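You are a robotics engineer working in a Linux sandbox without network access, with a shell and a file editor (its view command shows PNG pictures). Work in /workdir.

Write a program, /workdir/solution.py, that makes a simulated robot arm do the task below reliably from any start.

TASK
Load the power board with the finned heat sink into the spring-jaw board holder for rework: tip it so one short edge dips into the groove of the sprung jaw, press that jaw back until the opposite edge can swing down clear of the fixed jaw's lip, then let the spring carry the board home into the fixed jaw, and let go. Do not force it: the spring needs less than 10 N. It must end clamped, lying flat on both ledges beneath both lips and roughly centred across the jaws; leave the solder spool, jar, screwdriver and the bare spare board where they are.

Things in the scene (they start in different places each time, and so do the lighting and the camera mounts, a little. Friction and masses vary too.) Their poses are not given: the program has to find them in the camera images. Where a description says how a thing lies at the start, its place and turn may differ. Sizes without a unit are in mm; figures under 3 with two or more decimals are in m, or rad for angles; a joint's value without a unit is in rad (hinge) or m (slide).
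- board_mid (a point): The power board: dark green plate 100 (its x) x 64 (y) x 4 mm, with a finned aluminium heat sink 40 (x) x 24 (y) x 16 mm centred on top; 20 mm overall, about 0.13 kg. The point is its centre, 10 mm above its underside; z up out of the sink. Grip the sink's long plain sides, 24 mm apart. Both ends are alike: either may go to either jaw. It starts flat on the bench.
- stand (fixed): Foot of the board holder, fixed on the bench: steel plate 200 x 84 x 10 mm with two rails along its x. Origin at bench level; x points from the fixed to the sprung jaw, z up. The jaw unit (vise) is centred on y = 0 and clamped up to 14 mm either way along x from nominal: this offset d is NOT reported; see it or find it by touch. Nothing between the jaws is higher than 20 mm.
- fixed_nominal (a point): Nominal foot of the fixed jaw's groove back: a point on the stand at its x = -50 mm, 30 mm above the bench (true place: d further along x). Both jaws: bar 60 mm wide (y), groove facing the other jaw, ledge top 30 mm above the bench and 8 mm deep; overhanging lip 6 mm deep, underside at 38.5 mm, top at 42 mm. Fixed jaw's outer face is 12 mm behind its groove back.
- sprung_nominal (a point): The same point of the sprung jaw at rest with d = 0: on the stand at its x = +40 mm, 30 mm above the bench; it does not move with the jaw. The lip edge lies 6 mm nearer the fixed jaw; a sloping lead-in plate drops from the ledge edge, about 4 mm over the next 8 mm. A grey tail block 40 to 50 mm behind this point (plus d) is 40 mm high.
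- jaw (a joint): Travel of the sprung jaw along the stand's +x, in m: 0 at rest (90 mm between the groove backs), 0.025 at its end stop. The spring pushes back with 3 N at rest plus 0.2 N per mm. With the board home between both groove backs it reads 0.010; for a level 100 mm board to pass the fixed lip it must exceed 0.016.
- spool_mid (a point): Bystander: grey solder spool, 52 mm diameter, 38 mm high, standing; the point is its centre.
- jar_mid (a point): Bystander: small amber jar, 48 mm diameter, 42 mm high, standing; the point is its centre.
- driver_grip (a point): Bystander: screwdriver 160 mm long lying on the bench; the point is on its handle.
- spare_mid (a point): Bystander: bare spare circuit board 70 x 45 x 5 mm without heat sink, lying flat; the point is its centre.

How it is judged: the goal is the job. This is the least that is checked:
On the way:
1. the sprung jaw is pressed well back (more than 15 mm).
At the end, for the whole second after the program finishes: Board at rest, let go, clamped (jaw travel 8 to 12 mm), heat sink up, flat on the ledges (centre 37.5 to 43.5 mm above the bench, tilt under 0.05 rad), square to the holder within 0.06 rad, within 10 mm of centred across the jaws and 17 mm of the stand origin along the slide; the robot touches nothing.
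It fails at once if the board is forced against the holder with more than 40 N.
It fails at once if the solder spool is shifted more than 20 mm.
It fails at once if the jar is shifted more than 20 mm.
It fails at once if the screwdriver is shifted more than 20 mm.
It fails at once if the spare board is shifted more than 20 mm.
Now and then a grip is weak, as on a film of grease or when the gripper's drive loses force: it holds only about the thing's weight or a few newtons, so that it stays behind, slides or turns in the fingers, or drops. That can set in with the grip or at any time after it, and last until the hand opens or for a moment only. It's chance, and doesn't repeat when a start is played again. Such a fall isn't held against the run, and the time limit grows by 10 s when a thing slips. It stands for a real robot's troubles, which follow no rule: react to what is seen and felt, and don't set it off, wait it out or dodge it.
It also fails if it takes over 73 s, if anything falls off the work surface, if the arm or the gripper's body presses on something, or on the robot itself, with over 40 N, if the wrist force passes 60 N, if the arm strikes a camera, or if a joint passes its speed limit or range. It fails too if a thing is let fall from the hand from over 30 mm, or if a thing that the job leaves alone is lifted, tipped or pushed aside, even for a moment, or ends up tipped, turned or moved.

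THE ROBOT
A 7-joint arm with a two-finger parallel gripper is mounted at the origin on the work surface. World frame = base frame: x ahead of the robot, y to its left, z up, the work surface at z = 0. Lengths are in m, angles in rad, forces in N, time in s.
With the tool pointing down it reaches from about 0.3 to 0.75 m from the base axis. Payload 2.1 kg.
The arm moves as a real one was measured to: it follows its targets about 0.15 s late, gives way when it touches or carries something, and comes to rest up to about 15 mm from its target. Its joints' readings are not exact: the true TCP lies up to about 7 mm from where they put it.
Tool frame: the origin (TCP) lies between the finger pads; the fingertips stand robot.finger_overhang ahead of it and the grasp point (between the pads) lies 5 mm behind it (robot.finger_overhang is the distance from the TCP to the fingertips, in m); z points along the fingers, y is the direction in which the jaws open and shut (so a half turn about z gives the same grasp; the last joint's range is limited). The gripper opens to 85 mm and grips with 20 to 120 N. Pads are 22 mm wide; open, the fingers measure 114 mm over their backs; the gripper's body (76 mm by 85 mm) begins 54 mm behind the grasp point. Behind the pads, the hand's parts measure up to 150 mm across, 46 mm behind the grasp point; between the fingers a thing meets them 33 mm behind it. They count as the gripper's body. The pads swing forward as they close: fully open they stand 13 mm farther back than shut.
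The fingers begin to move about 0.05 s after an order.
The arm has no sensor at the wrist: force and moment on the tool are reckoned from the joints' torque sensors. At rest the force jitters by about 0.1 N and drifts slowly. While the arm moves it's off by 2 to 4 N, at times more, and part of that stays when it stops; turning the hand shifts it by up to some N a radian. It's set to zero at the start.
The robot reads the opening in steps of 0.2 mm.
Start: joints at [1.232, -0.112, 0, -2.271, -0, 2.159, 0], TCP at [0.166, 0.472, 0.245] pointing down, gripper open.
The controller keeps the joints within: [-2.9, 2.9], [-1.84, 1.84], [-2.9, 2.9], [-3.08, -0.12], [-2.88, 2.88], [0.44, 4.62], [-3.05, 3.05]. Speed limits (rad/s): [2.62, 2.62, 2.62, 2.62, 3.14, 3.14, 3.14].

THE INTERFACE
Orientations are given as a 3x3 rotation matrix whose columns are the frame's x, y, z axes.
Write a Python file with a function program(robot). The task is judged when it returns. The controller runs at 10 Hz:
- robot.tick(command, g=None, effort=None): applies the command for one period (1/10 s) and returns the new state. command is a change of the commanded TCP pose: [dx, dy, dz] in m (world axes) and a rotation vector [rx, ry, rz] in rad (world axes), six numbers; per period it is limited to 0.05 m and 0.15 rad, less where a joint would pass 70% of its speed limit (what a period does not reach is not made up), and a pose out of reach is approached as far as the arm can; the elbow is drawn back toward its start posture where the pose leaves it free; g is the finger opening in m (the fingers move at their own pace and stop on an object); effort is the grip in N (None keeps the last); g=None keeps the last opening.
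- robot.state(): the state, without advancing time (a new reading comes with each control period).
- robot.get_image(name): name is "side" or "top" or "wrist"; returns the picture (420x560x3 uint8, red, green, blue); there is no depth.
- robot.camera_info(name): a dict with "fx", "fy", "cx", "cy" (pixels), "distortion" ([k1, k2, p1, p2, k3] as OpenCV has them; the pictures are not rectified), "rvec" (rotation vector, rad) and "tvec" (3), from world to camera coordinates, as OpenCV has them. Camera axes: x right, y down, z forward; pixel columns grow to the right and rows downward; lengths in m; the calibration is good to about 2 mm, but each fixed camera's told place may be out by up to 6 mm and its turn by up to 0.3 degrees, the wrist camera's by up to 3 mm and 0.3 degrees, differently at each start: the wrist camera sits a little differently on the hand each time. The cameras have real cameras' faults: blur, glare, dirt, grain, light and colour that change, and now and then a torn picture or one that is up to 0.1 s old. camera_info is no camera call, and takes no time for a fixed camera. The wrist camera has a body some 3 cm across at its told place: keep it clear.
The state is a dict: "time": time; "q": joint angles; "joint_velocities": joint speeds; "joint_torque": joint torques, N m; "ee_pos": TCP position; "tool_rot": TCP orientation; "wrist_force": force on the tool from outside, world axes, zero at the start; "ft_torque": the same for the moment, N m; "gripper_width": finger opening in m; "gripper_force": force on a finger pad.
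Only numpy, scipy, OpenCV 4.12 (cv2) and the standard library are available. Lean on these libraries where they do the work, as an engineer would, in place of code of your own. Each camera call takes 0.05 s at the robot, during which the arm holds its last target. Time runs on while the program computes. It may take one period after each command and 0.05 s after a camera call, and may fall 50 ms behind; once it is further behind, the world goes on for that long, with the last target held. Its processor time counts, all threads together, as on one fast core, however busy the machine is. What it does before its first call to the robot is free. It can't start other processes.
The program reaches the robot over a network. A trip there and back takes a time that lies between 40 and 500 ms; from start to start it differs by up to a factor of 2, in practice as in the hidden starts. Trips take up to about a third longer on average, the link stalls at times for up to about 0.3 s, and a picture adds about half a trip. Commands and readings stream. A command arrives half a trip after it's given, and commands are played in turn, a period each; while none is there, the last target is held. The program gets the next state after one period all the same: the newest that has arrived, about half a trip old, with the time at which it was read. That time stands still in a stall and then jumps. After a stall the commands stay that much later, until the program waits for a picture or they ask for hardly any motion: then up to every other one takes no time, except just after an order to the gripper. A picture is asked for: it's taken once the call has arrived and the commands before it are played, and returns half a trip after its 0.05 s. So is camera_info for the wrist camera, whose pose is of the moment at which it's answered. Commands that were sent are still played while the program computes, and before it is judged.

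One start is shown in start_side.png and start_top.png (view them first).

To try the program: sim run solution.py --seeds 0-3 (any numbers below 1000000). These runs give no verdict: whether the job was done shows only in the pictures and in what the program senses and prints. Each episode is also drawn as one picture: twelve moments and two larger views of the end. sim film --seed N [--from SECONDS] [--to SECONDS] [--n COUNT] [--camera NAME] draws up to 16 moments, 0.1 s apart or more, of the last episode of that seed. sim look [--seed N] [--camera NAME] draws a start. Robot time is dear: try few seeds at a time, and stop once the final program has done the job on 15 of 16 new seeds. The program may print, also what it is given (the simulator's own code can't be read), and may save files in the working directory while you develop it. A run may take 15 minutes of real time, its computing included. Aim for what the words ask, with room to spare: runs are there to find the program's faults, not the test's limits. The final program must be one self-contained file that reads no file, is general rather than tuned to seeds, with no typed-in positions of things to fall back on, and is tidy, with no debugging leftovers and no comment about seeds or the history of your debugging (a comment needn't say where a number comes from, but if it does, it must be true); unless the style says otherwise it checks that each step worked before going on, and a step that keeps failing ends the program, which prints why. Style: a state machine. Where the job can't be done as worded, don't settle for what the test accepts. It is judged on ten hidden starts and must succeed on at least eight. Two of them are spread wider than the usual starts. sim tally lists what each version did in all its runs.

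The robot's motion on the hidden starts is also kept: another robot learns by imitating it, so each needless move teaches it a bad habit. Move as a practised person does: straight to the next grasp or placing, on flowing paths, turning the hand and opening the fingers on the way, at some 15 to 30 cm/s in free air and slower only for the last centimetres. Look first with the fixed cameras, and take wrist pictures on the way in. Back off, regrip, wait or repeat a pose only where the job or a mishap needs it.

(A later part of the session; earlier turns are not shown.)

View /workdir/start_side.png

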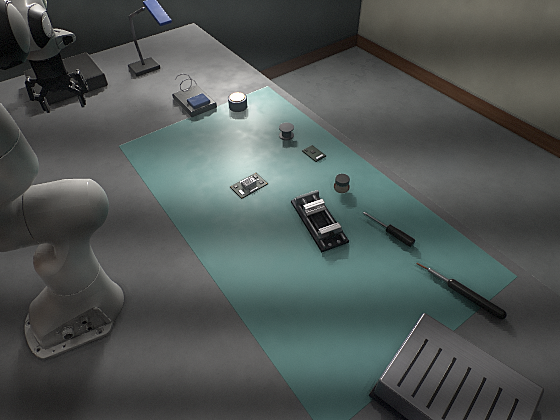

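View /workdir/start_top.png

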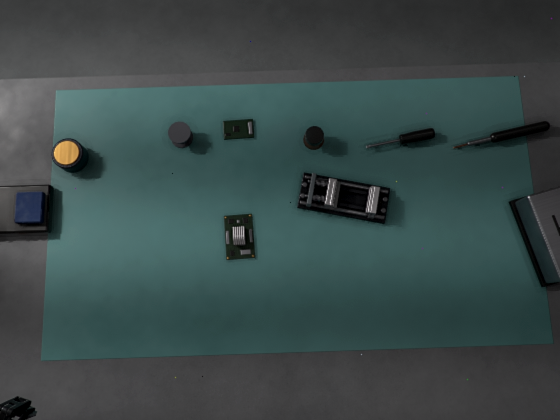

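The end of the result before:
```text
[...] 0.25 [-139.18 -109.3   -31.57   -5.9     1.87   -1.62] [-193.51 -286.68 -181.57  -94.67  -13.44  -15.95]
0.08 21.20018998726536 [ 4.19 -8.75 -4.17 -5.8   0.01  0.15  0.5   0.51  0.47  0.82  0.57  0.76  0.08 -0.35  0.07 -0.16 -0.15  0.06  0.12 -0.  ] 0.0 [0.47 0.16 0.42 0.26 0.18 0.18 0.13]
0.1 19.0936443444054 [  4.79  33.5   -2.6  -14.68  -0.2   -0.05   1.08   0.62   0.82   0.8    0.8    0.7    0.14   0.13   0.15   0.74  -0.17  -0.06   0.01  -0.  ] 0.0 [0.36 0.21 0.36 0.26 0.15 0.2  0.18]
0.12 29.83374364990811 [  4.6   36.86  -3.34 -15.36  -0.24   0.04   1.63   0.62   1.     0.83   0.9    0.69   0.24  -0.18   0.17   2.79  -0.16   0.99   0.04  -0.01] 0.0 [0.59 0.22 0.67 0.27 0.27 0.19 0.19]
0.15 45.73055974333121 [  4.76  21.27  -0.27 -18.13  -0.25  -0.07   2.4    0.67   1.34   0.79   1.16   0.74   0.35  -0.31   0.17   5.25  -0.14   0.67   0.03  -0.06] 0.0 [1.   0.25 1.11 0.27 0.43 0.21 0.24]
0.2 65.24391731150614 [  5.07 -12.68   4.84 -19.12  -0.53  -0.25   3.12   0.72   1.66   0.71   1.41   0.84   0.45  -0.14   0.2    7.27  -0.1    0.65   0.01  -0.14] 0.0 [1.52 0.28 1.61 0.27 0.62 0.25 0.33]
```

```bash
cd /workdir; cat > id3.py <<'E'
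exec(open('id2.py').read().split("L=prep")[0])
Kq=np.array([40,30,50,25,35,25,10.]);Dq=np.array([4,6,5,5,3,2,1.])
def mass(q):
    F=frames(q);M=np.eye(7)*.1
    for j,m,off in((1,2,[0,-.1,0]),(2,3,[.03,0,-.05]),(3,3,[-.05,.08,0]),(4,2.5,[0,.03,-.1]),(5,1.7,[.05,0,0]),(6,2,[0,0,.13])):
        p=(F[j]@np.r_[off,1])[:3];J=jac(q,p);J[:,j+1:]=0;M+=m*J[:3].T@J[:3]+.005*J[3:].T@J[3:]
    return M
def data(f,n=None,F=False):
    L0=prep(f,n);L=[];T=[]
    t=np.array([l[2]['time'] for l in L0]);k=0;idx=[]
    tt=np.maximum.accumulate(t-.1*np.arange(len(t)))+.1*np.arange(len(t))
    q=np.array([l[2]['q'] for l in L0])
    g=np.arange(0,tt[-1],.025);qg=np.stack([np.interp(g,t,q[:,j]) for j in range(7)],1)
    Jf=np.array([jac(x,frames(x)[-1][:3,3]+.107*frames(x)[-1][:3,2]) for x in qg]);Jt=np.array([jac(x,fk(x)[0]) for x in qg])
    M=np.array([mass(x) for x in qg])
    return dict(L=L0,t=t,tt=tt,q=q,g=g,qg=qg,Jf=Jf,Jt=Jt,M=M,Q={k:qds(L0,k) for k in(.07,.11)})
def sim(X,D,ext=None):
    n=len(X);g=D['g'];dt=.025
    w=(X[:,6]-.07)/.04
    qd=np.array([np.stack([np.interp(g,D['tt']+x[0],np.r_[(1-a)*D['Q'][.07][:,j]+a*D['Q'][.11][:,j]]) for j in range(7)],1) for x,a in zip(X,w)])
    Kx=X[:,[1,1,1,2,2,2]];Dx=X[:,[3,3,3,4,4,4]];tf=X[:,7:14]
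    q=np.tile(q0,(n,1));v=q*0;out=[]
    for i in range(len(g)):
        J=D['Jf'][i];K=np.diag(Kq)+np.einsum('ij,ni,ik->njk',J,Kx,J);B=np.diag(Dq)*X[:,5,None,None]+np.einsum('ij,ni,ik->njk',J,Dx,J)
        M=D['M'][i]*X[:,14,None,None];A=M/dt+B+dt*K
        b=np.einsum('njk,nk->nj',M/dt,v)+np.einsum('njk,nk->nj',K,qd[:,i]-q)+(0 if ext is None else ext[i])
        for it in range(6):
            for j in range(7):
                r=b[:,j]-np.einsum('nk,nk->n',A[:,j],v)+A[:,j,j]*v[:,j]
                v[:,j]=np.sign(r)*np.maximum(0,np.abs(r)-tf[:,j])/A[:,j,j]
        q=q+dt*v;out.append(q)
    return np.array(out).transpose(1,0,2)
if __name__=='__main__':
    D=data('d/e1.pkl');D2=data('d/e2.pkl',110)
    def R(X): return np.hstack([np.einsum('tij,ntj->nti',d['Jt'],sim(X,d)-d['qg'])[:,::4].__mul__(np.r_[1e3,1e3,1e3,200,200,200]).reshape(len(X),-1) for d in (D,D2)])
    x0=np.r_[.3,750,15,37,2,1,.09,.5,.8,.5,.8,.5,.6,.2,1.]
    def J(x):
        h=.02*np.abs(x)+1e-3;r=R(np.vstack([x,x+np.diag(h)]));return((r[1:]-r[0])/h[:,None]).T
    r=least_squares(lambda x:R(x[None])[0],x0,J,loss='soft_l1',x_scale=x0,max_nfev=25,bounds=(0,np.inf))
    print(r.x,r.fun.reshape(-1,6).std(0),np.median(np.abs(r.fun.reshape(-1,6)),0))
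    np.save('d/x.npy',r.x)
E
time python3 id3.py
```

```text
[  0.28 974.48  13.91  80.73   2.91   1.05   0.11   0.66   2.     0.54   1.31   0.91   0.79   0.49   2.18] [1.34 1.08 0.92 0.85 0.51 3.11] [0.5  0.38 2.06 0.31 0.28 0.52]

real	0m31.590s
user	0m37.781s
sys	0m0.064s
```

```bash
cd /workdir; python3 - <<'E'
s=open('id3.py').read()
s=s.replace("+(0 if ext is None else ext[i])","+X[:,15,None]*D['Jt'][i][2]").replace(".2,1.]",".2,1.,1.]").replace("bounds=(0,np.inf)","bounds=(np.r_[[0]*15,-9],np.inf)")
open('id3.py','w').write(s)
E
python3 id3.py
```

```text
[   0.3  1135.73   19.17   78.86    3.45    1.07    0.11    0.65    2.11    0.54    1.34    1.      0.8     0.55    1.89   -2.39] [1.44 0.94 0.75 0.68 0.59 3.06] [0.76 0.35 0.45 0.29 0.29 0.65]
```

```bash
cd /workdir; cat > c.py <<'E'
import cv2,numpy as np,pickle
def ch(rgb):
    f=rgb.astype('f4');s=cv2.resize(rgb,None,fx=.25,fy=.25,interpolation=cv2.INTER_AREA).reshape(-1,3).astype('f4')
    m=(s[:,1]>1.15*s[:,0])&(s[:,1]<245)
    k=np.median(s[m,1]/s[m,2]);g=np.median(s[m,1])
    return (f[...,1]-k*f[...,2])/g,k,g
rows=[]
for ids in ((1,3,6),(9,14,11),(25,32,31)):
    r=[]
    for i in ids:
        im=cv2.imread(f'pics/look_{i}.png')[:,:,::-1];y,k,g=ch(im);print(i,k,g);r.append(np.clip(100+y*700,0,255)[60:340])
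    rows.append(np.hstack(r))
P=pickle.load(open('d/e2.pkl','rb'))[1]
for ids in((0,3,6),(8,9,10)):rows.append(np.hstack([np.clip(100+ch(P[i][0])[0]*700,0,255) for i in ids]))
cv2.imwrite('m.png',np.vstack(rows))
E
python3 c.py
```

View /workdir/m.png

```text
1 1.0081967 124.0
3 1.0618557 94.0
6 0.92907804 127.0
9 1.0111111 92.0
14 1.0393258 193.0
11 1.030303 72.0
25 1.018405 101.0
32 1.1851852 100.0
31 1.0422535 78.0
[ WARN:0@0.137] global loadsave.cpp:1063 imwrite_ Unsupported depth image for selected encoder is fallbacked to CV_8U.
```

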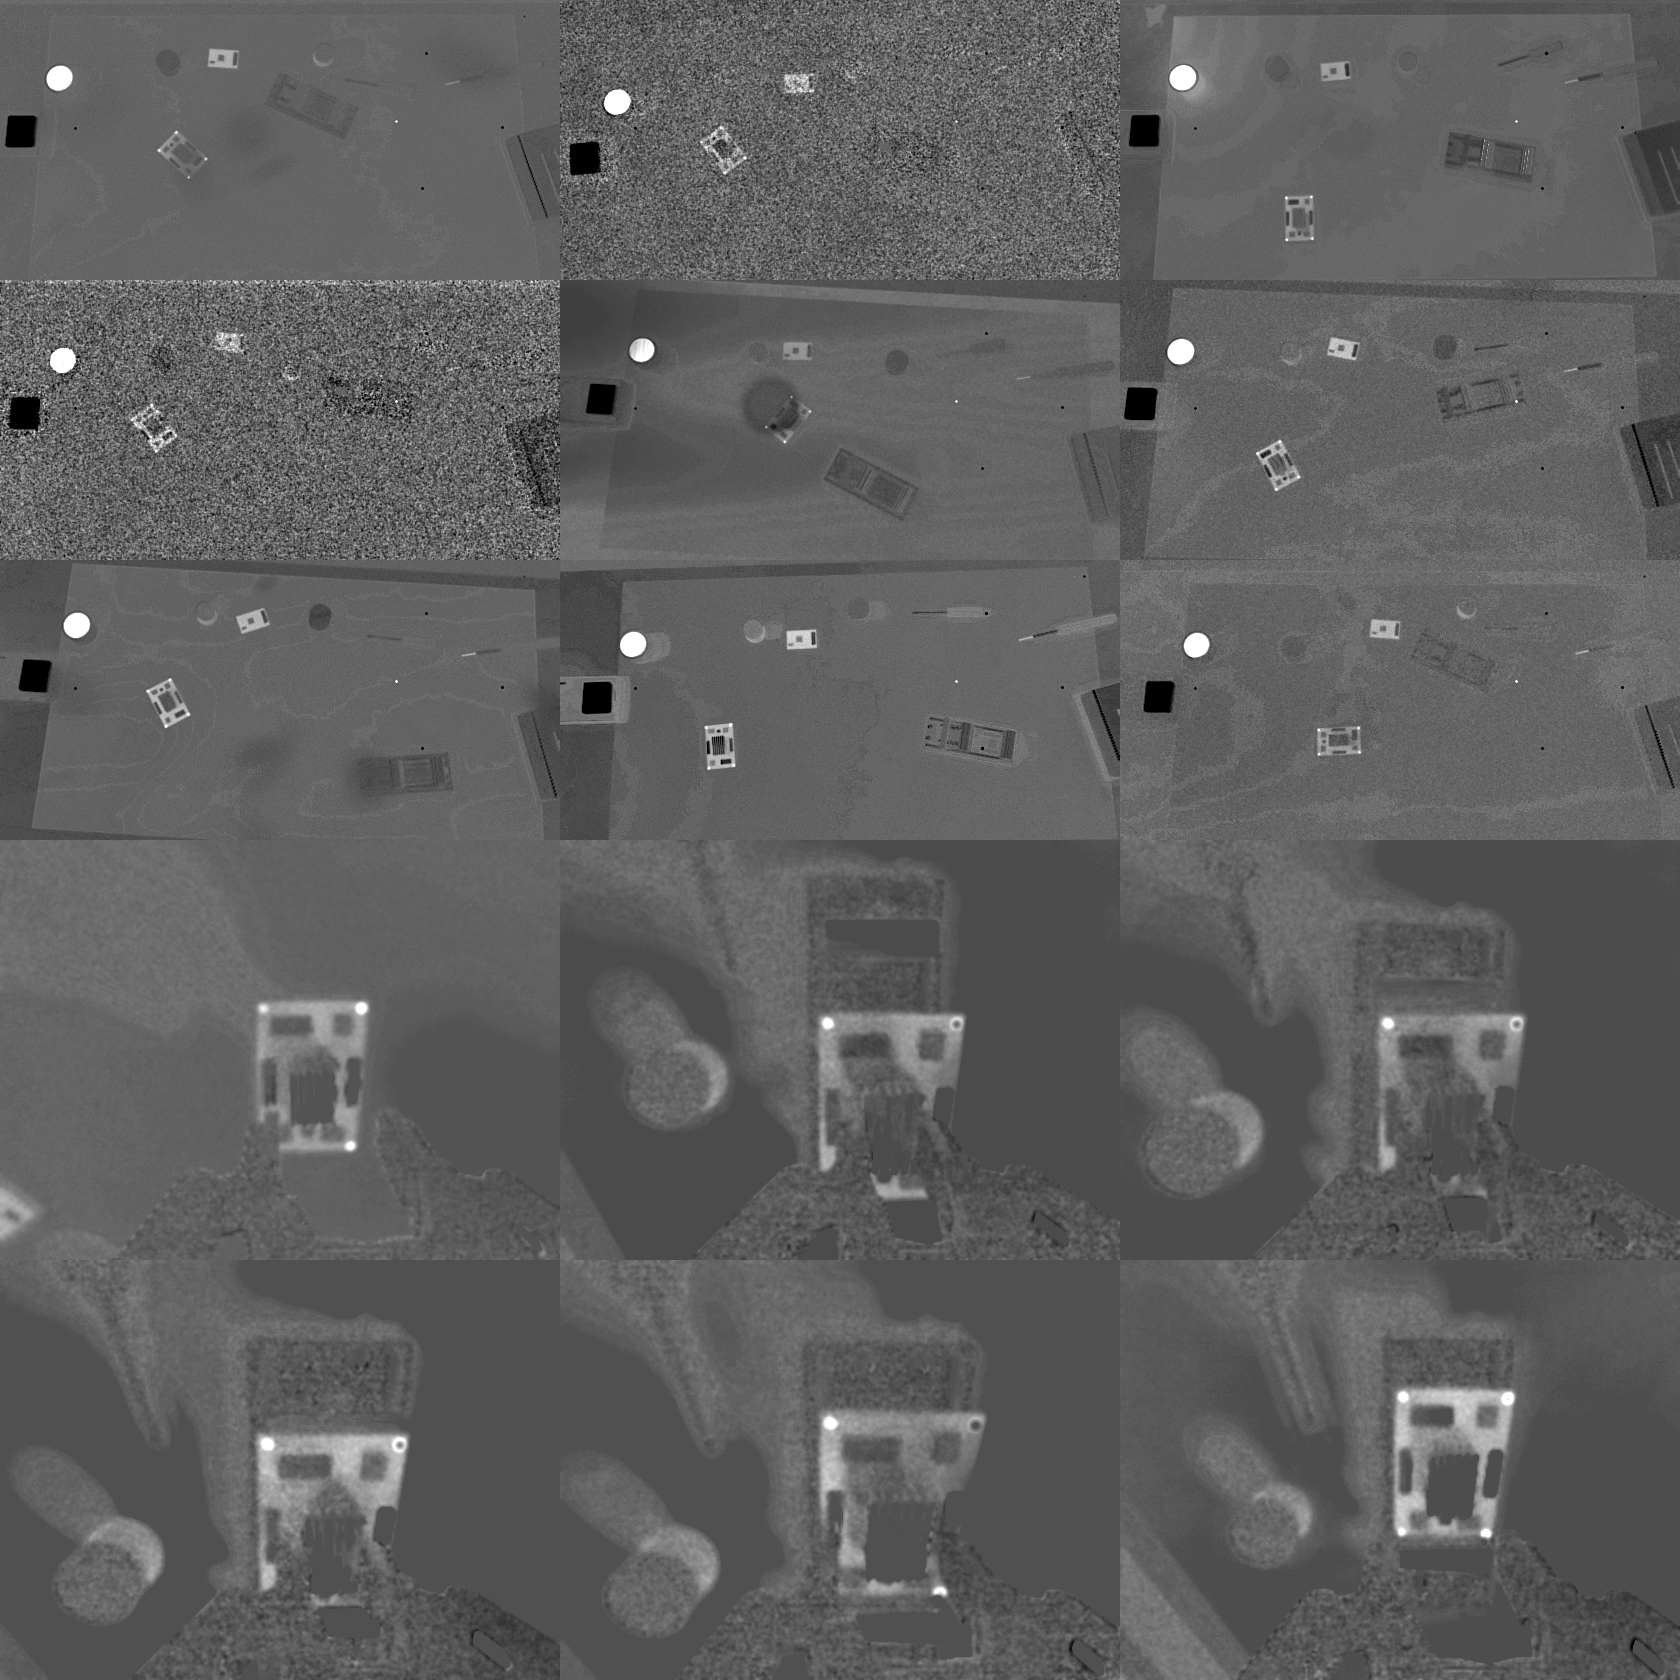

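```bash
cd /workdir; python3 -c "
import pickle,cv2,numpy as np
P=pickle.load(open('d/e2.pkl','rb'))[1];Q=pickle.load(open('d/e1.pkl','rb'))[1]
def z(im,x,y): return cv2.resize((255*(im[y:y+200,x:x+180,::-1]/255.)**1.5).astype('u1'),None,fx=3,fy=3,interpolation=cv2.INTER_CUBIC)
a=np.hstack([z(P[3][0],230,20),z(P[8][0],230,50),z(Q[6][0],230,200)])
t=[cv2.imread(f'pics/look_{i}.png') for i in (2,6,14,25,9,4)]
c=[(328,265),(371,217),(312,263),(405,273),(368,176),(350,201)]
b=[cv2.resize(i[y-36:y+36,x-54:x+54],None,fx=5,fy=5,interpolation=cv2.INTER_CUBIC) for i,(x,y) in zip(t,c)]
cv2.imwrite('m.png',np.vstack([a,np.hstack(b[:3]),np.hstack(b[3:])]))"
```

View /workdir/m.png

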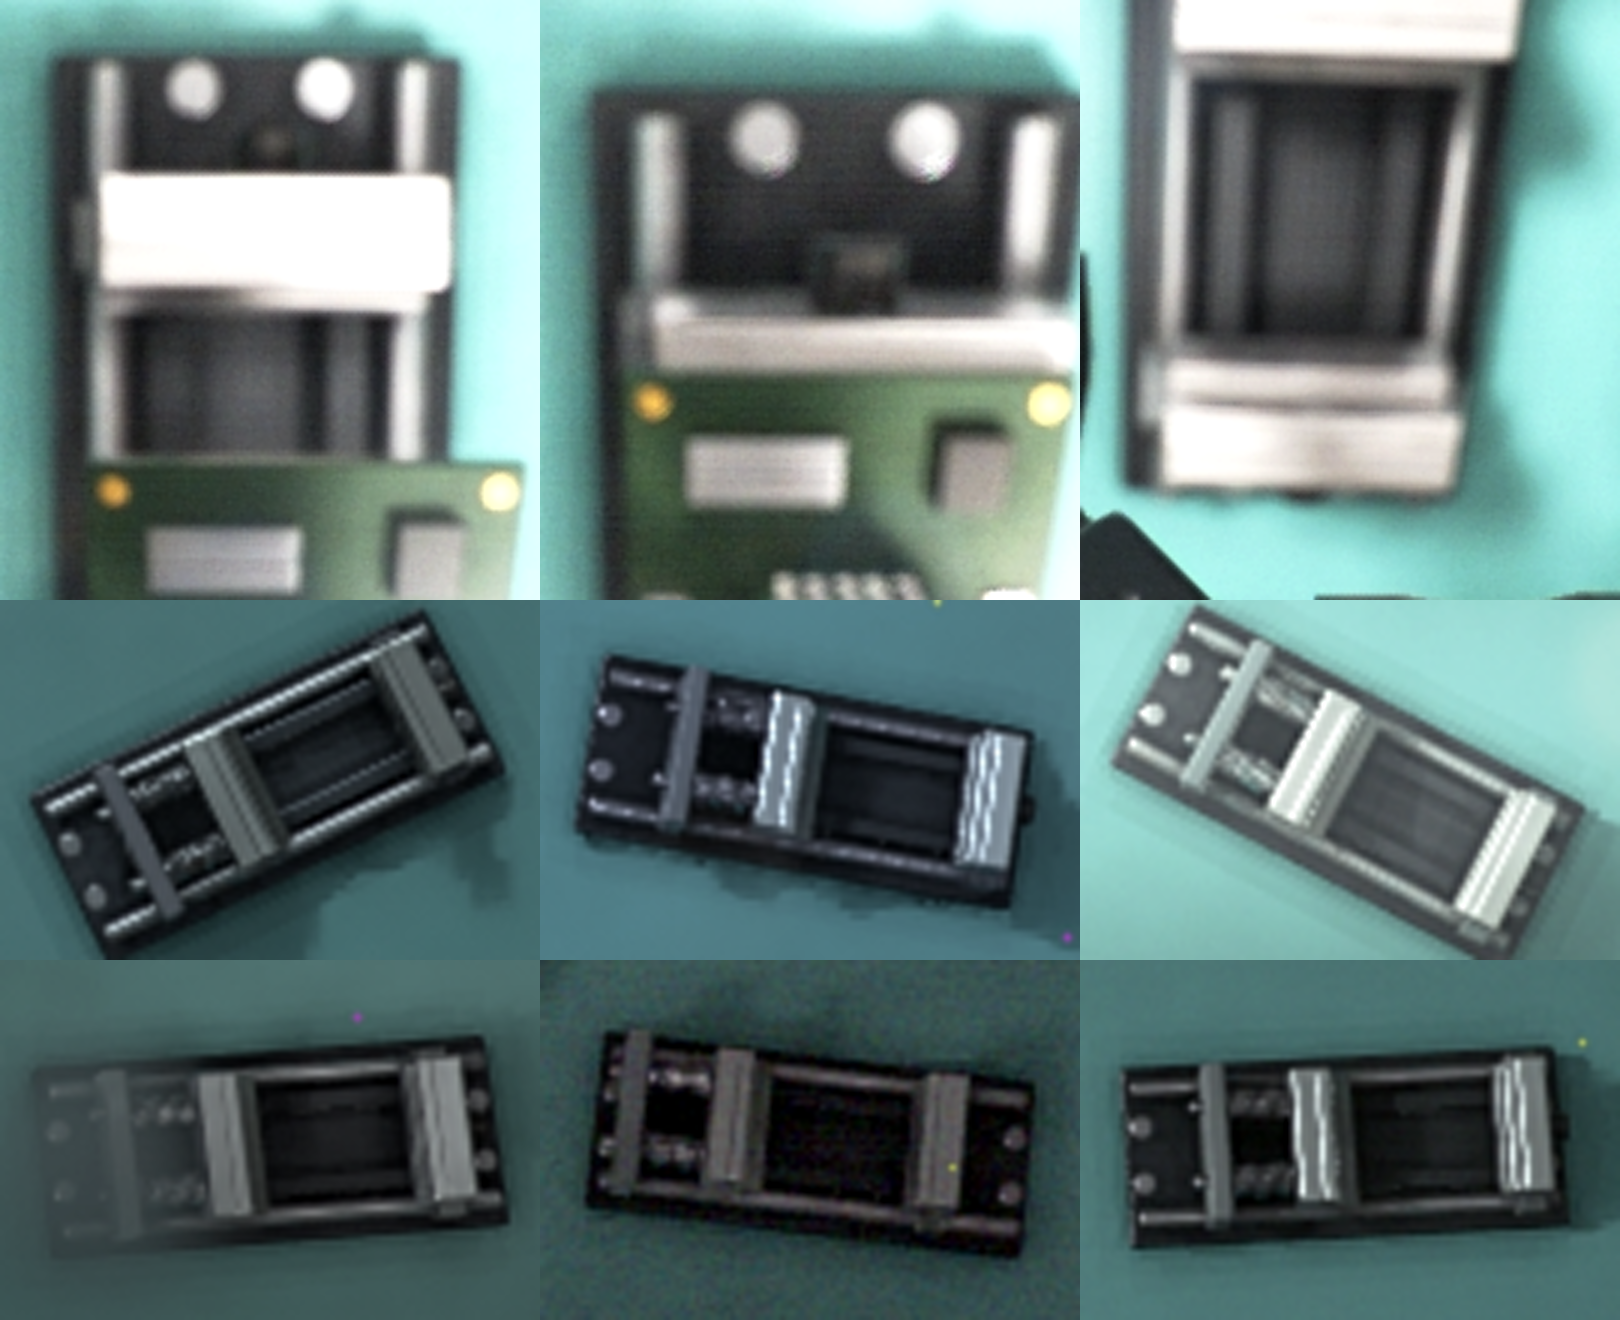

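```bash
cd /workdir; cat > vis.py <<'E'
import cv2
import numpy as np
from scipy.spatial.transform import Rotation

MM = 1e-3
cv2.setNumThreads(1)


# ------------------------------------------------------------------ poses

def pose(x=0.0, y=0.0, z=0.0, yaw=0.0, pitch=0.0, roll=0.0):
    T = np.eye(4)
    T[:3, :3] = Rotation.from_euler("ZYX", [yaw, pitch, roll]).as_matrix()
    T[:3, 3] = x, y, z
    return T


def coords(T):
    """The inverse of pose(): x, y, z, yaw, pitch, roll."""
    return np.r_[T[:3, 3], Rotation.from_matrix(T[:3, :3]).as_euler("ZYX")]


def rigid(rotvec, position):
    T = np.eye(4)
    T[:3, :3] = cv2.Rodrigues(np.asarray(rotvec, float))[0]
    T[:3, 3] = np.ravel(position)
    return T


def gap(A, B):
    """Shift and turn, in world axes, that take pose B to pose A."""
    return np.r_[A[:3, 3] - B[:3, 3], Rotation.from_matrix(A[:3, :3] @ B[:3, :3].T).as_rotvec()]


def nudged(T, delta):
    return rigid(delta[3:], T[:3, 3] + delta[:3]) @ rigid(Rotation.from_matrix(T[:3, :3]).as_rotvec(), [0, 0, 0])


def apply(T, points):
    return points @ T[:3, :3].T + T[:3, 3]


def wrap(angle):
    return (angle + np.pi) % (2 * np.pi) - np.pi


inv = np.linalg.inv


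# ------------------------------------------------------------------ what the things look like

LIGHT, YELLOW = 0, 1        # picture channels; only circuit boards are yellower than the mat
VISE, PLATE, JAW = 0, 1, 2  # what a mark of the holder is fixed to


def marks(a, b, count, normal, channel=LIGHT, width=0.0, drop=0.0, part=VISE, weight=1.0):
    """Marks from a to b (mm): an edge that is darker toward `normal`, or a bright stripe of some
    width. `drop` lowers an edge where the face beneath it is in view and looks the same."""
    rows = np.zeros(count, [("p", float, 3), ("n", float, 3), ("channel", int), ("width", float),
                            ("drop", float), ("part", int), ("weight", float)])
    rows["p"], rows["n"] = np.linspace(a, b, count) * MM, (*normal, 0)
    rows["channel"], rows["width"], rows["drop"] = channel, width * MM, drop * MM
    rows["part"], rows["weight"] = part, weight
    return rows


def board_marks(on_mat):
    """Board frame: middle of the underside, x along the length."""
    rows = []
    for s in (-1, 1):
        rows.append(marks((50 * s, -21, 4), (50 * s, 21, 4), 15, (s, 0), YELLOW, drop=2))
        for t in (-1, 1):
            rows.append(marks((20 * t, 32 * s, 4), (40 * t, 32 * s, 4), 7, (0, s), YELLOW, drop=2))
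            for normal in ((1, 0), (0, 1)):
                corner_pad = (46 * t, 28 * s, 4)
                rows.append(marks(corner_pad, corner_pad, 2, normal, YELLOW, width=6))
            if on_mat:
                rows.append(marks((20 * t, 32 * s, 4), (40 * t, 32 * s, 4), 7, (0, -s), drop=4, weight=0.7))
        if on_mat:
            rows.append(marks((50 * s, -21, 4), (50 * s, 21, 4), 11, (-s, 0), drop=4, weight=0.7))
    return np.concatenate(rows)


def holder_marks():
    """Holder frame: on the bench beneath the groove back of the sprung jaw at rest, axes as the stand's."""
    rows = [marks((-102, -22, 42), (-102, 22, 42), 16, (-1, 0)),
            marks((-82, -22, 30), (-82, 22, 30), 8, (1, 0), drop=6, weight=0.2),
            marks((-16, -22, 26), (-16, 22, 26), 8, (-1, 0), part=JAW, weight=0.4),
            marks((12, -24, 42), (12, 24, 42), 14, (1, 0), part=JAW),
            marks((40, -26, 40), (40, 26, 40), 8, (-1, 0), weight=0.3),
            marks((45, -28, 40), (45, 28, 40), 12, (1, 0), width=10, weight=0.5),
            marks((-140, -36, 10), (-140, 36, 10), 10, (1, 0), drop=10, part=PLATE),
            marks((60, -36, 10), (60, 36, 10), 10, (-1, 0), drop=10, part=PLATE)]
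    for s in (-1, 1):
        rows += [marks((-135, 42 * s, 10), (55, 42 * s, 10), 30, (0, -s), drop=10, part=PLATE),
                 marks((-130, 30 * s, 16), (-20, 30 * s, 16), 12, (0, 1), width=7, part=PLATE, weight=0.4),
                 marks((-99, 30 * s, 42), (-87, 30 * s, 42), 4, (0, s), weight=0.5),
                 marks((-3, 30 * s, 42), (9, 30 * s, 42), 4, (0, s), part=JAW, weight=0.5)]
    return np.concatenate(rows)


def boxes(T, *spans):
    """Boxes (x0, x1, y0, y1, z0, z1 in mm, in the frame T) that hide what lies behind them."""
    return [(inv(T), np.sort(np.reshape(span, (3, 2))).T * MM) for span in spans]


def board_boxes(T):
    return boxes(T, (-52, 52, -34, 34, 0, 4), (-21, 21, -13, 13, 4, 21))


def jaw_boxes(T, travel, margin=0.0):
    x = travel / MM
    return boxes(T, (-102 - margin, -84 + margin, -30, 30, 38.5, 41.5),
                 (x - 6 - margin, x + 12 + margin, -30, 30, 38.5, 41.5), (40, 50, -36, 36, 10, 39.5))


def hand_boxes(tool, opening):
    y = opening / MM / 2
    tip = 15 - 13 * (y / 42.5) ** 2
    spans = [(-40, 40, -45, 45, -140, -55)]
    for s in (-1, 1):
        spans += [(-13, 13, s * (y - 2), s * (y + 16), tip - 42, tip),
                  (-21, 21, s * (y - 3), s * (y + 42), tip - 80, tip - 36)]
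    return boxes(tool, *spans)


# ------------------------------------------------------------------ seeing

class Fit:
    """A thing's pose, the holder's vise offset and jaw travel, and the share of its marks that were found."""

    def __init__(self, T, offset, travel, found):
        self.T, self.offset, self.travel, self.found = T, offset, travel, found


class View:
    """One picture, undistorted and split into a lightness and a yellowness channel."""

    def __init__(self, rgb, info, eye):
        self.K = np.array([[info["fx"], 0, info["cx"]], [0, info["fy"], info["cy"]], [0, 0, 1]])
        self.P, self.eye = self.K @ inv(eye)[:3], eye[:3, 3]
        if np.any(info["distortion"]):
            rgb = cv2.undistort(rgb, self.K, np.asarray(info["distortion"]))
        red, green, blue = cv2.split(rgb.astype(np.float32))
        r, g, b = red[::6, ::6], green[::6, ::6], blue[::6, ::6] + 1
        mat = (g > 1.1 * r) & (g < 250)
        balance = np.median(g[mat] / b[mat]) if mat.sum() > 50 else 1.0
        self.channels = [cv2.GaussianBlur(c, (0, 0), 0.7)
                         for c in ((red + green + blue) / 3, green - float(balance) * blue)]

    def project(self, points):
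        h = points @ self.P[:, :3].T + self.P[:, 3]
        return h[:, :2] / h[:, 2:]

    def visible(self, points, hiders):
        uv = self.project(points)
        seen = np.all((uv > 6) & (uv < np.array(self.channels[0].shape[::-1]) - 7), axis=1)
        for to_box, span in hiders:
            start = apply(to_box, self.eye)
            t = (span[:, None] - start) / (apply(to_box, points) - start + 1e-12)
            enter, leave = t.min(0).max(1), t.max(0).min(1)
            seen &= ~((enter < leave) & (enter < 0.998) & (leave > 0))
        return seen

    def search(self, templates, centre, half_size, z, count=3):
        """Best level poses at height z, round a centre, of a thing given as one template per channel."""
        corner = np.asarray(centre[:2]) - half_size
        to_picture = self.P @ np.array([[CELL, 0, corner[0]], [0, CELL, corner[1]], [0, 0, z], [0, 0, 1]])
        size = tuple((2 * np.asarray(half_size) / CELL).astype(int))
        cell_px = self.K[0, 0] * CELL / (self.eye[2] - z)
        plans = {c: cv2.warpPerspective(cv2.GaussianBlur(self.channels[c], (0, 0), 0.4 * cell_px), to_picture, size,
                                        flags=cv2.INTER_LINEAR | cv2.WARP_INVERSE_MAP,
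                                        borderValue=float(np.median(self.channels[c][::8, ::8])))
                 for c in templates}
        scores = np.array([sum(correlate(plans[c], turned[i]) for c, turned in templates.items())
                           for i in range(len(YAWS))])
        best, poses = scores.max(0), []
        for _ in range(count):
            row, col = np.unravel_index(best.argmax(), best.shape)
            poses.append(pose(*(corner + CELL * np.array([col, row])), z, YAWS[scores[:, row, col].argmax()]))
            cv2.circle(best, (int(col), int(row)), 10, -9.0, -1)
        return poses

    def responses(self, model, uv, normal, scale, reach):
        """How well each mark matches the picture at each pixel step along its normal, from -1 to 1."""
        taps = np.arange(-10, 11)
        steps = np.arange(-reach - 10, reach + 11)
        along = np.where(model["width"] > 0, 0.6, 1.5)[:, None] * normal[:, ::-1] * (1, -1)
        profiles = np.zeros((len(model), len(steps)), np.float32)
        for side in (-1, 0, 1):
            grid = ((uv + side * along)[:, None] + steps[:, None] * normal[:, None]).astype(np.float32)
            for c, channel in enumerate(self.channels):
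                rows = model["channel"] == c
                if rows.any():
                    profiles[rows] += cv2.remap(channel, grid[rows], None, cv2.INTER_LINEAR,
                                                borderMode=cv2.BORDER_REPLICATE) / 3
        stripe = model["width"][:, None] > 0
        u = taps / np.where(stripe, np.clip(0.35 * model["width"] * scale, 1.0, 3.5)[:, None], 1.3)
        kernels = np.where(stripe, 1 - u * u, -u) * np.exp(-u * u / 2)
        kernels -= kernels.mean(1, keepdims=True)
        kernels /= np.abs(kernels).sum(1, keepdims=True)
        match = np.einsum("nsk,nk->ns", np.lib.stride_tricks.sliding_window_view(profiles, 21, axis=1), kernels)
        for c in set(model["channel"]):
            rows = model["channel"] == c
            match[rows] /= np.median(match[rows].max(1)) + 0.5
        return match / (1 + np.abs(match))

    def fit(self, model, guess, spread, hiders=lambda T, travel: [], offset=0.0, travel=0.0):
        """Fits a thing's marks to the picture. `spread` tells how far the guess may be out: along and
        about the thing's own axes and, for the holder, in vise offset and jaw travel."""
        spread = np.r_[spread, 1e-6, 1e-6][:8]
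        slides = np.stack([-1.0 * (model["part"] == PLATE), 1.0 * (model["part"] == JAW)], 1)
        outward = np.sign(np.einsum("ni,ni->n", model["p"] - model["p"].mean(0), model["n"]))
        x = np.zeros(8)

        def place(x, local):
            T = guess @ rigid(x[3:6], x[:3])
            return T, apply(T, local + np.outer(slides @ (x[6:] + (offset, travel)), (1, 0, 0)))

        scale = self.K[0, 0] / np.linalg.norm(guess[:3, 3] - self.eye)
        wide = int(np.clip(2.5 * scale * spread[:2].max(), 4, 40))
        for stage, reach in enumerate((wide, min(wide, 12), min(wide, 7), 4, 3)):
            T, points = place(x, model["p"])
            normals = model["n"] @ T[:3, :3].T
            face_seen = outward * np.einsum("ni,ni->n", self.eye - points, normals) > 0
            local = model["p"] - np.outer(face_seen * model["drop"], (0, 0, 1))
            seen = self.visible(points, hiders(T, travel + x[7]))
            if seen.sum() < 15:
                return Fit(guess, offset, travel, 0.0)
            points = place(x, local)[1][seen]
            uv = self.project(points)
            tangent = self.project(points + MM * np.cross(T[:3, 2], normals[seen])) - uv
            normal = tangent[:, ::-1] * (1, -1) / np.linalg.norm(tangent, axis=1, keepdims=True)
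            normal *= np.sign(np.einsum("ni,ni->n", self.project(points + MM * normals[seen]) - uv, normal))[:, None]
            match = self.responses(model[seen], uv, normal, scale, reach)
            weight, rows, steps = model["weight"][seen], np.arange(len(uv)), np.arange(-reach, reach + 1)
            if stage == 0:  # the shift in the picture that suits all marks best
                shifts = np.stack(np.meshgrid(steps, steps), -1).reshape(-1, 2)
                index = np.clip(np.rint(shifts @ normal.T).astype(int) + reach, 0, 2 * reach)
                relaxed = cv2.dilate(match.astype(np.float32), np.ones((1, 1 + 2 * int(wide / 8))))
                votes = (relaxed + match)[rows, index] @ np.sqrt(weight)
                move = normal @ shifts[(votes * np.exp(-0.2 * (shifts ** 2).sum(1) / reach ** 2)).argmax()]
            else:           # the nearest good match of each mark
                peak = (match * np.exp(-0.5 * (steps / reach) ** 2))[:, 1:-1].argmax(1) + 1
                before, top, after = (match[rows, peak + i] for i in (-1, 0, 1))
                move = steps[peak] + np.clip((after - before) / (2 * (2 * top - before - after) + 1e-6), -1, 1)
                weight = weight * np.clip(top / 0.4, 0, 1) ** 2
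            slopes = np.stack([np.einsum("ni,ni->n", self.project(place(x + 1e-5 * e, local)[1][seen]) - uv, normal)
                               for e in np.eye(8)], 1) / 1e-5
            change = np.zeros(8)
            for noise in np.array([1.0, 0.6, 0.3, 0.2]) * reach:
                trust = weight / (1 + ((move - slopes @ change) / max(noise, 0.8)) ** 2) ** 2 / EDGE_NOISE ** 2
                change = np.linalg.solve(slopes.T @ (trust[:, None] * slopes) + np.diag(spread ** -2),
                                         slopes.T @ (trust * move) - x / spread ** 2)
            x += change
        miss = move - slopes @ change
        self.dbg = (uv, normal, move, miss, top, model[seen])
        found = np.average((np.abs(miss) < 1.3) & (top > 0.2), weights=np.sqrt(model["weight"][seen]))
        return Fit(place(x, local)[0], offset + x[6], travel + x[7], found)


EDGE_NOISE = 1.2                        # pixels
CELL = 4 * MM                           # grid of the plan views that are searched
YAWS = np.radians(np.arange(0, 180, 7.5))


def template(size, *patches):
    """Plan view, at each of YAWS, of centred patches (x, length, width in mm, level) and a rim round the first."""
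    n = int(size * MM / CELL) | 1
    y, x = (np.mgrid[:4 * n, :4 * n] - (4 * n - 1) / 2) * CELL / MM / 4
    turned = []
    for yaw in YAWS:
        u, v = np.abs(x * np.cos(yaw) + y * np.sin(yaw)), np.abs(y * np.cos(yaw) - x * np.sin(yaw))
        area = (u < patches[0][1] / 2 + 14) & (v < patches[0][2] / 2 + 14)
        levels = np.zeros(u.shape)
        for middle, length, width, level in patches:
            levels[(np.abs(u - middle) < length / 2) & (v < width / 2)] = level
        levels = (levels - levels[area].mean()) * area
        small = cv2.resize(levels, (n, n), interpolation=cv2.INTER_AREA).astype(np.float32)
        turned.append(small / np.linalg.norm(small))
    return turned


def correlate(plan, kernel):
    """Normalised correlation that does not favour featureless places."""
    mean = cv2.blur(plan, kernel.shape)
    variance = np.maximum(cv2.blur(plan * plan, kernel.shape) - mean * mean, 0)
    return cv2.filter2D(plan, -1, kernel) / (len(kernel) * np.sqrt(variance + 0.3 * variance.mean() + 1e-3))


BOARD, BOARD_ON_MAT, HOLDER = board_marks(False), board_marks(True), holder_marks()
BOARD_PLAN = {YELLOW: template(150, (0, 100, 64, 1), (0, 44, 60, 0.4), (0, 40, 26, 0)),
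              LIGHT: template(150, (0, 100, 64, -1), (0, 40, 24, 0.3))}
HOLDER_PLAN = {LIGHT: template(250, (0, 200, 84, -1), (48, 30, 60, -0.2))}


def find_board(view):
    guesses = view.search(BOARD_PLAN, (0.52, 0), (0.36, 0.62), 4 * MM)
    return max((view.fit(BOARD_ON_MAT, T @ pose(z=-4 * MM), (5 * MM, 5 * MM, 0.1 * MM, 1e-3, 1e-3, 0.1)) for T in guesses),
               key=lambda f: f.found)


def find_holder(view):
    T = view.search(HOLDER_PLAN, (0.52, 0), (0.36, 0.62), 15 * MM, 1)[0]
    fits = [view.fit(HOLDER, T @ pose(z=-15 * MM, yaw=turn) @ pose(40 * MM + offset),
                     (5 * MM, 5 * MM, 0.1 * MM, 1e-3, 1e-3, 0.1, 8 * MM), jaw_boxes, offset)
            for turn in (0, np.pi) for offset in (-9 * MM, 0, 9 * MM)]
    view.all = fits
    return max(fits, key=lambda f: f.found)
E
cat > dbg.py <<'E'
import cv2,numpy as np
from vis import *
def overlay(rgb,info,view,dbgs,centre,half,sc):
    im=cv2.undistort(rgb,view.K,np.asarray(info['distortion']))[:,:,::-1]
    M=np.array([[sc,0,(half[0]-centre[0])*sc],[0,sc,(half[1]-centre[1])*sc]],float)
    im=cv2.warpAffine(im,M,(int(2*half[0]*sc),int(2*half[1]*sc)),flags=cv2.INTER_CUBIC)
    for uv,n,move,miss,top,m in dbgs:
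        for p,nn,mv,ms,t in zip(uv,n,move,miss,top):
            a=M@np.r_[p+nn*(mv-ms),1];b=M@np.r_[p+nn*mv,1];c=(0,0,255) if abs(ms)<1.3 and t>.2 else (255,0,0)
            cv2.line(im,tuple(np.rint(a).astype(int)),tuple(np.rint(b).astype(int)),(0,255,255),1);cv2.circle(im,tuple(np.rint(a).astype(int)),1,c,-1)
    return im
def eye(c): return inv(rigid(c['rvec'],c['tvec']))
def tool(s):
    T=np.eye(4);T[:3,:3]=s['tool_rot'];T[:3,3]=s['ee_pos'];return T
def grid(ims,n):
    ims=list(ims)+[ims[0]*0]*(-len(ims)%n);return np.vstack([np.hstack(ims[i:i+n]) for i in range(0,len(ims),n)])
E
cat > t1.py <<'E'
import pickle,time,sys
from dbg import *
np.set_printoptions(precision=3,suppress=True,linewidth=200)
c=pickle.load(open('d/start0.pkl','rb'))['top'][1]
out=[];hs=[]
for i in list(range(1,7))+list(range(9,int(sys.argv[1]))):
    rgb=cv2.imread(f'pics/look_{i}.png')[:,:,::-1].copy()
    t=time.process_time();v=View(rgb,c,eye(c));b=find_board(v);h=find_holder(v);t=time.process_time()-t
    print(i,round(t,2),coords(b.T)[[0,1,3]],round(b.found,2),coords(h.T)[[0,1,3]],round(h.offset*1e3,1),np.array([f.found for f in v.all]))
    v.fit(BOARD_ON_MAT,b.T,[1e-4]*6);out.append(overlay(rgb,c,v,[v.dbg],v.project(b.T[None,:3,3])[0],(30,30),3))
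    v.fit(HOLDER,h.T,[1e-4]*6,jaw_boxes,h.offset);out[-1]=np.hstack([out[-1],overlay(rgb,c,v,[v.dbg],v.project(apply(h.T,np.array([[-.04,0,0]])))[0],(55,30),3)])
cv2.imwrite('m.png',grid(out[-30:],3))
E
python3 t1.py 33
```

View /workdir/m.png

```text
1 0.29 [0.563 0.25  0.8  ] 0.94 [ 0.678 -0.023  1.092] -10.7 [0.7   0.699 0.696 0.619 0.612 0.625]
2 0.26 [0.609 0.209 1.081] 1.0 [ 0.568  0.149 -2.073] -19.0 [0.462 0.388 0.438 0.483 0.465 0.382]
3 0.26 [0.576 0.293 0.638] 1.0 [ 0.554 -0.101  1.269] -11.8 [0.938 0.938 0.885 0.79  0.797 0.809]
4 0.27 [0.533 0.201 0.334] 1.0 [ 0.574 -0.118  1.575] -21.9 [0.916 0.859 0.801 0.756 0.756 0.77 ]
5 0.28 [0.597 0.153 2.495] 1.0 [ 0.636 -0.203  1.052] -11.6 [0.942 0.936 0.774 0.685 0.723 0.813]
6 0.32 [0.418 0.257 0.012] 0.97 [ 0.54  -0.166  1.345] -13.4 [0.773 0.777 0.768 0.676 0.676 0.708]
9 0.29 [0.582 0.315 0.641] 0.99 [ 0.639 -0.144  1.404] -1.9 [0.826 0.841 0.82  0.724 0.724 0.784]
10 0.27 [0.645 0.129 0.211] 1.0 [0.446 0.006 1.174] -18.4 [0.883 0.883 0.875 0.771 0.771 0.767]
11 0.26 [0.494 0.305 0.481] 1.0 [ 0.626 -0.13   1.756] -3.2 [0.875 0.882 0.886 0.779 0.779 0.813]
12 0.27 [0.58  0.14  2.286] 0.96 [ 0.541 -0.094  1.823] -8.1 [0.907 0.907 0.897 0.727 0.767 0.798]
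13 0.26 [0.506 0.214 2.069] 1.0 [ 0.555 -0.158  1.179] -15.0 [0.913 0.907 0.778 0.698 0.712 0.736]
14 0.26 [0.594 0.143 2.426] 0.84 [ 0.444 -0.027  1.042] -11.4 [0.88  0.876 0.856 0.77  0.767 0.76 ]
15 0.26 [ 0.533  0.195 -0.026] 0.96 [ 0.554 -0.077  1.222] -18.2 [0.862 0.881 0.782 0.716 0.717 0.703]
16 0.27 [0.622 0.174 0.061] 0.85 [ 0.55  -0.186  1.318] -13.0 [0.839 0.79  0.784 0.726 0.719 0.747]
17 0.26 [0.533 0.316 2.168] 1.0 [ 0.66  -0.065  1.834] -6.6 [0.789 0.781 0.806 0.698 0.687 0.729]
18 0.27 [ 0.478  0.217 -0.026] 1.0 [ 0.479 -0.123  1.101] -11.5 [0.962 0.874 0.869 0.762 0.81  0.801]
19 0.27 [0.43  0.388 1.057] 0.94 [ 0.638 -0.028  1.288] -9.4 [0.914 0.92  0.912 0.734 0.732 0.786]
20 0.27 [0.526 0.205 2.718] 1.0 [ 0.583 -0.229  1.389] -10.5 [0.443 0.801 0.75  0.652 0.659 0.712]
21 0.26 [0.656 0.131 2.435] 0.99 [ 0.652 -0.186  1.126] -0.5 [0.908 0.908 0.913 0.733 0.733 0.79 ]
22 0.26 [0.523 0.336 1.207] 1.0 [0.63  0.023 1.128] -20.0 [0.908 0.796 0.801 0.684 0.684 0.672]
23 0.28 [0.619 0.289 2.595] 1.0 [ 0.595 -0.18   1.543] -3.5 [0.845 0.841 0.831 0.721 0.721 0.775]
24 0.27 [0.612 0.245 2.949] 1.0 [ 0.499 -0.045  1.174] -4.0 [0.899 0.912 0.886 0.763 0.748 0.784]
25 0.27 [0.592 0.282 0.466] 1.0 [ 0.405 -0.224  1.594] 11.6 [0.774 0.78  0.785 0.733 0.705 0.718]
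26 0.26 [0.532 0.148 1.207] 1.0 [ 0.653 -0.11   1.153] -9.7 [0.873 0.873 0.877 0.702 0.748 0.773]
27 0.26 [0.637 0.171 2.601] 1.0 [ 0.439 -0.052  1.508] -12.1 [0.956 0.952 0.916 0.773 0.773 0.846]
28 0.26 [0.572 0.087 2.366] 0.95 [ 0.475 -0.162  1.438] -13.0 [0.817 0.821 0.811 0.699 0.696 0.74 ]
29 0.26 [0.614 0.278 2.771] 1.0 [ 0.463 -0.101  1.697] -5.3 [0.944 0.944 0.925 0.773 0.877 0.877]
30 0.26 [0.629 0.197 1.54 ] 1.0 [ 0.578 -0.182  1.345] -2.7 [0.895 0.89  0.891 0.716 0.736 0.81 ]
31 0.26 [0.498 0.166 1.581] 1.0 [0.505 0.169 1.528] -6.0 [0.422 0.399 0.387 0.358 0.407 0.357]
32 0.26 [0.491 0.3   0.07 ] 1.0 [ 0.484 -0.252  1.342] -13.0 [0.558 0.738 0.722 0.717 0.717 0.671]
```

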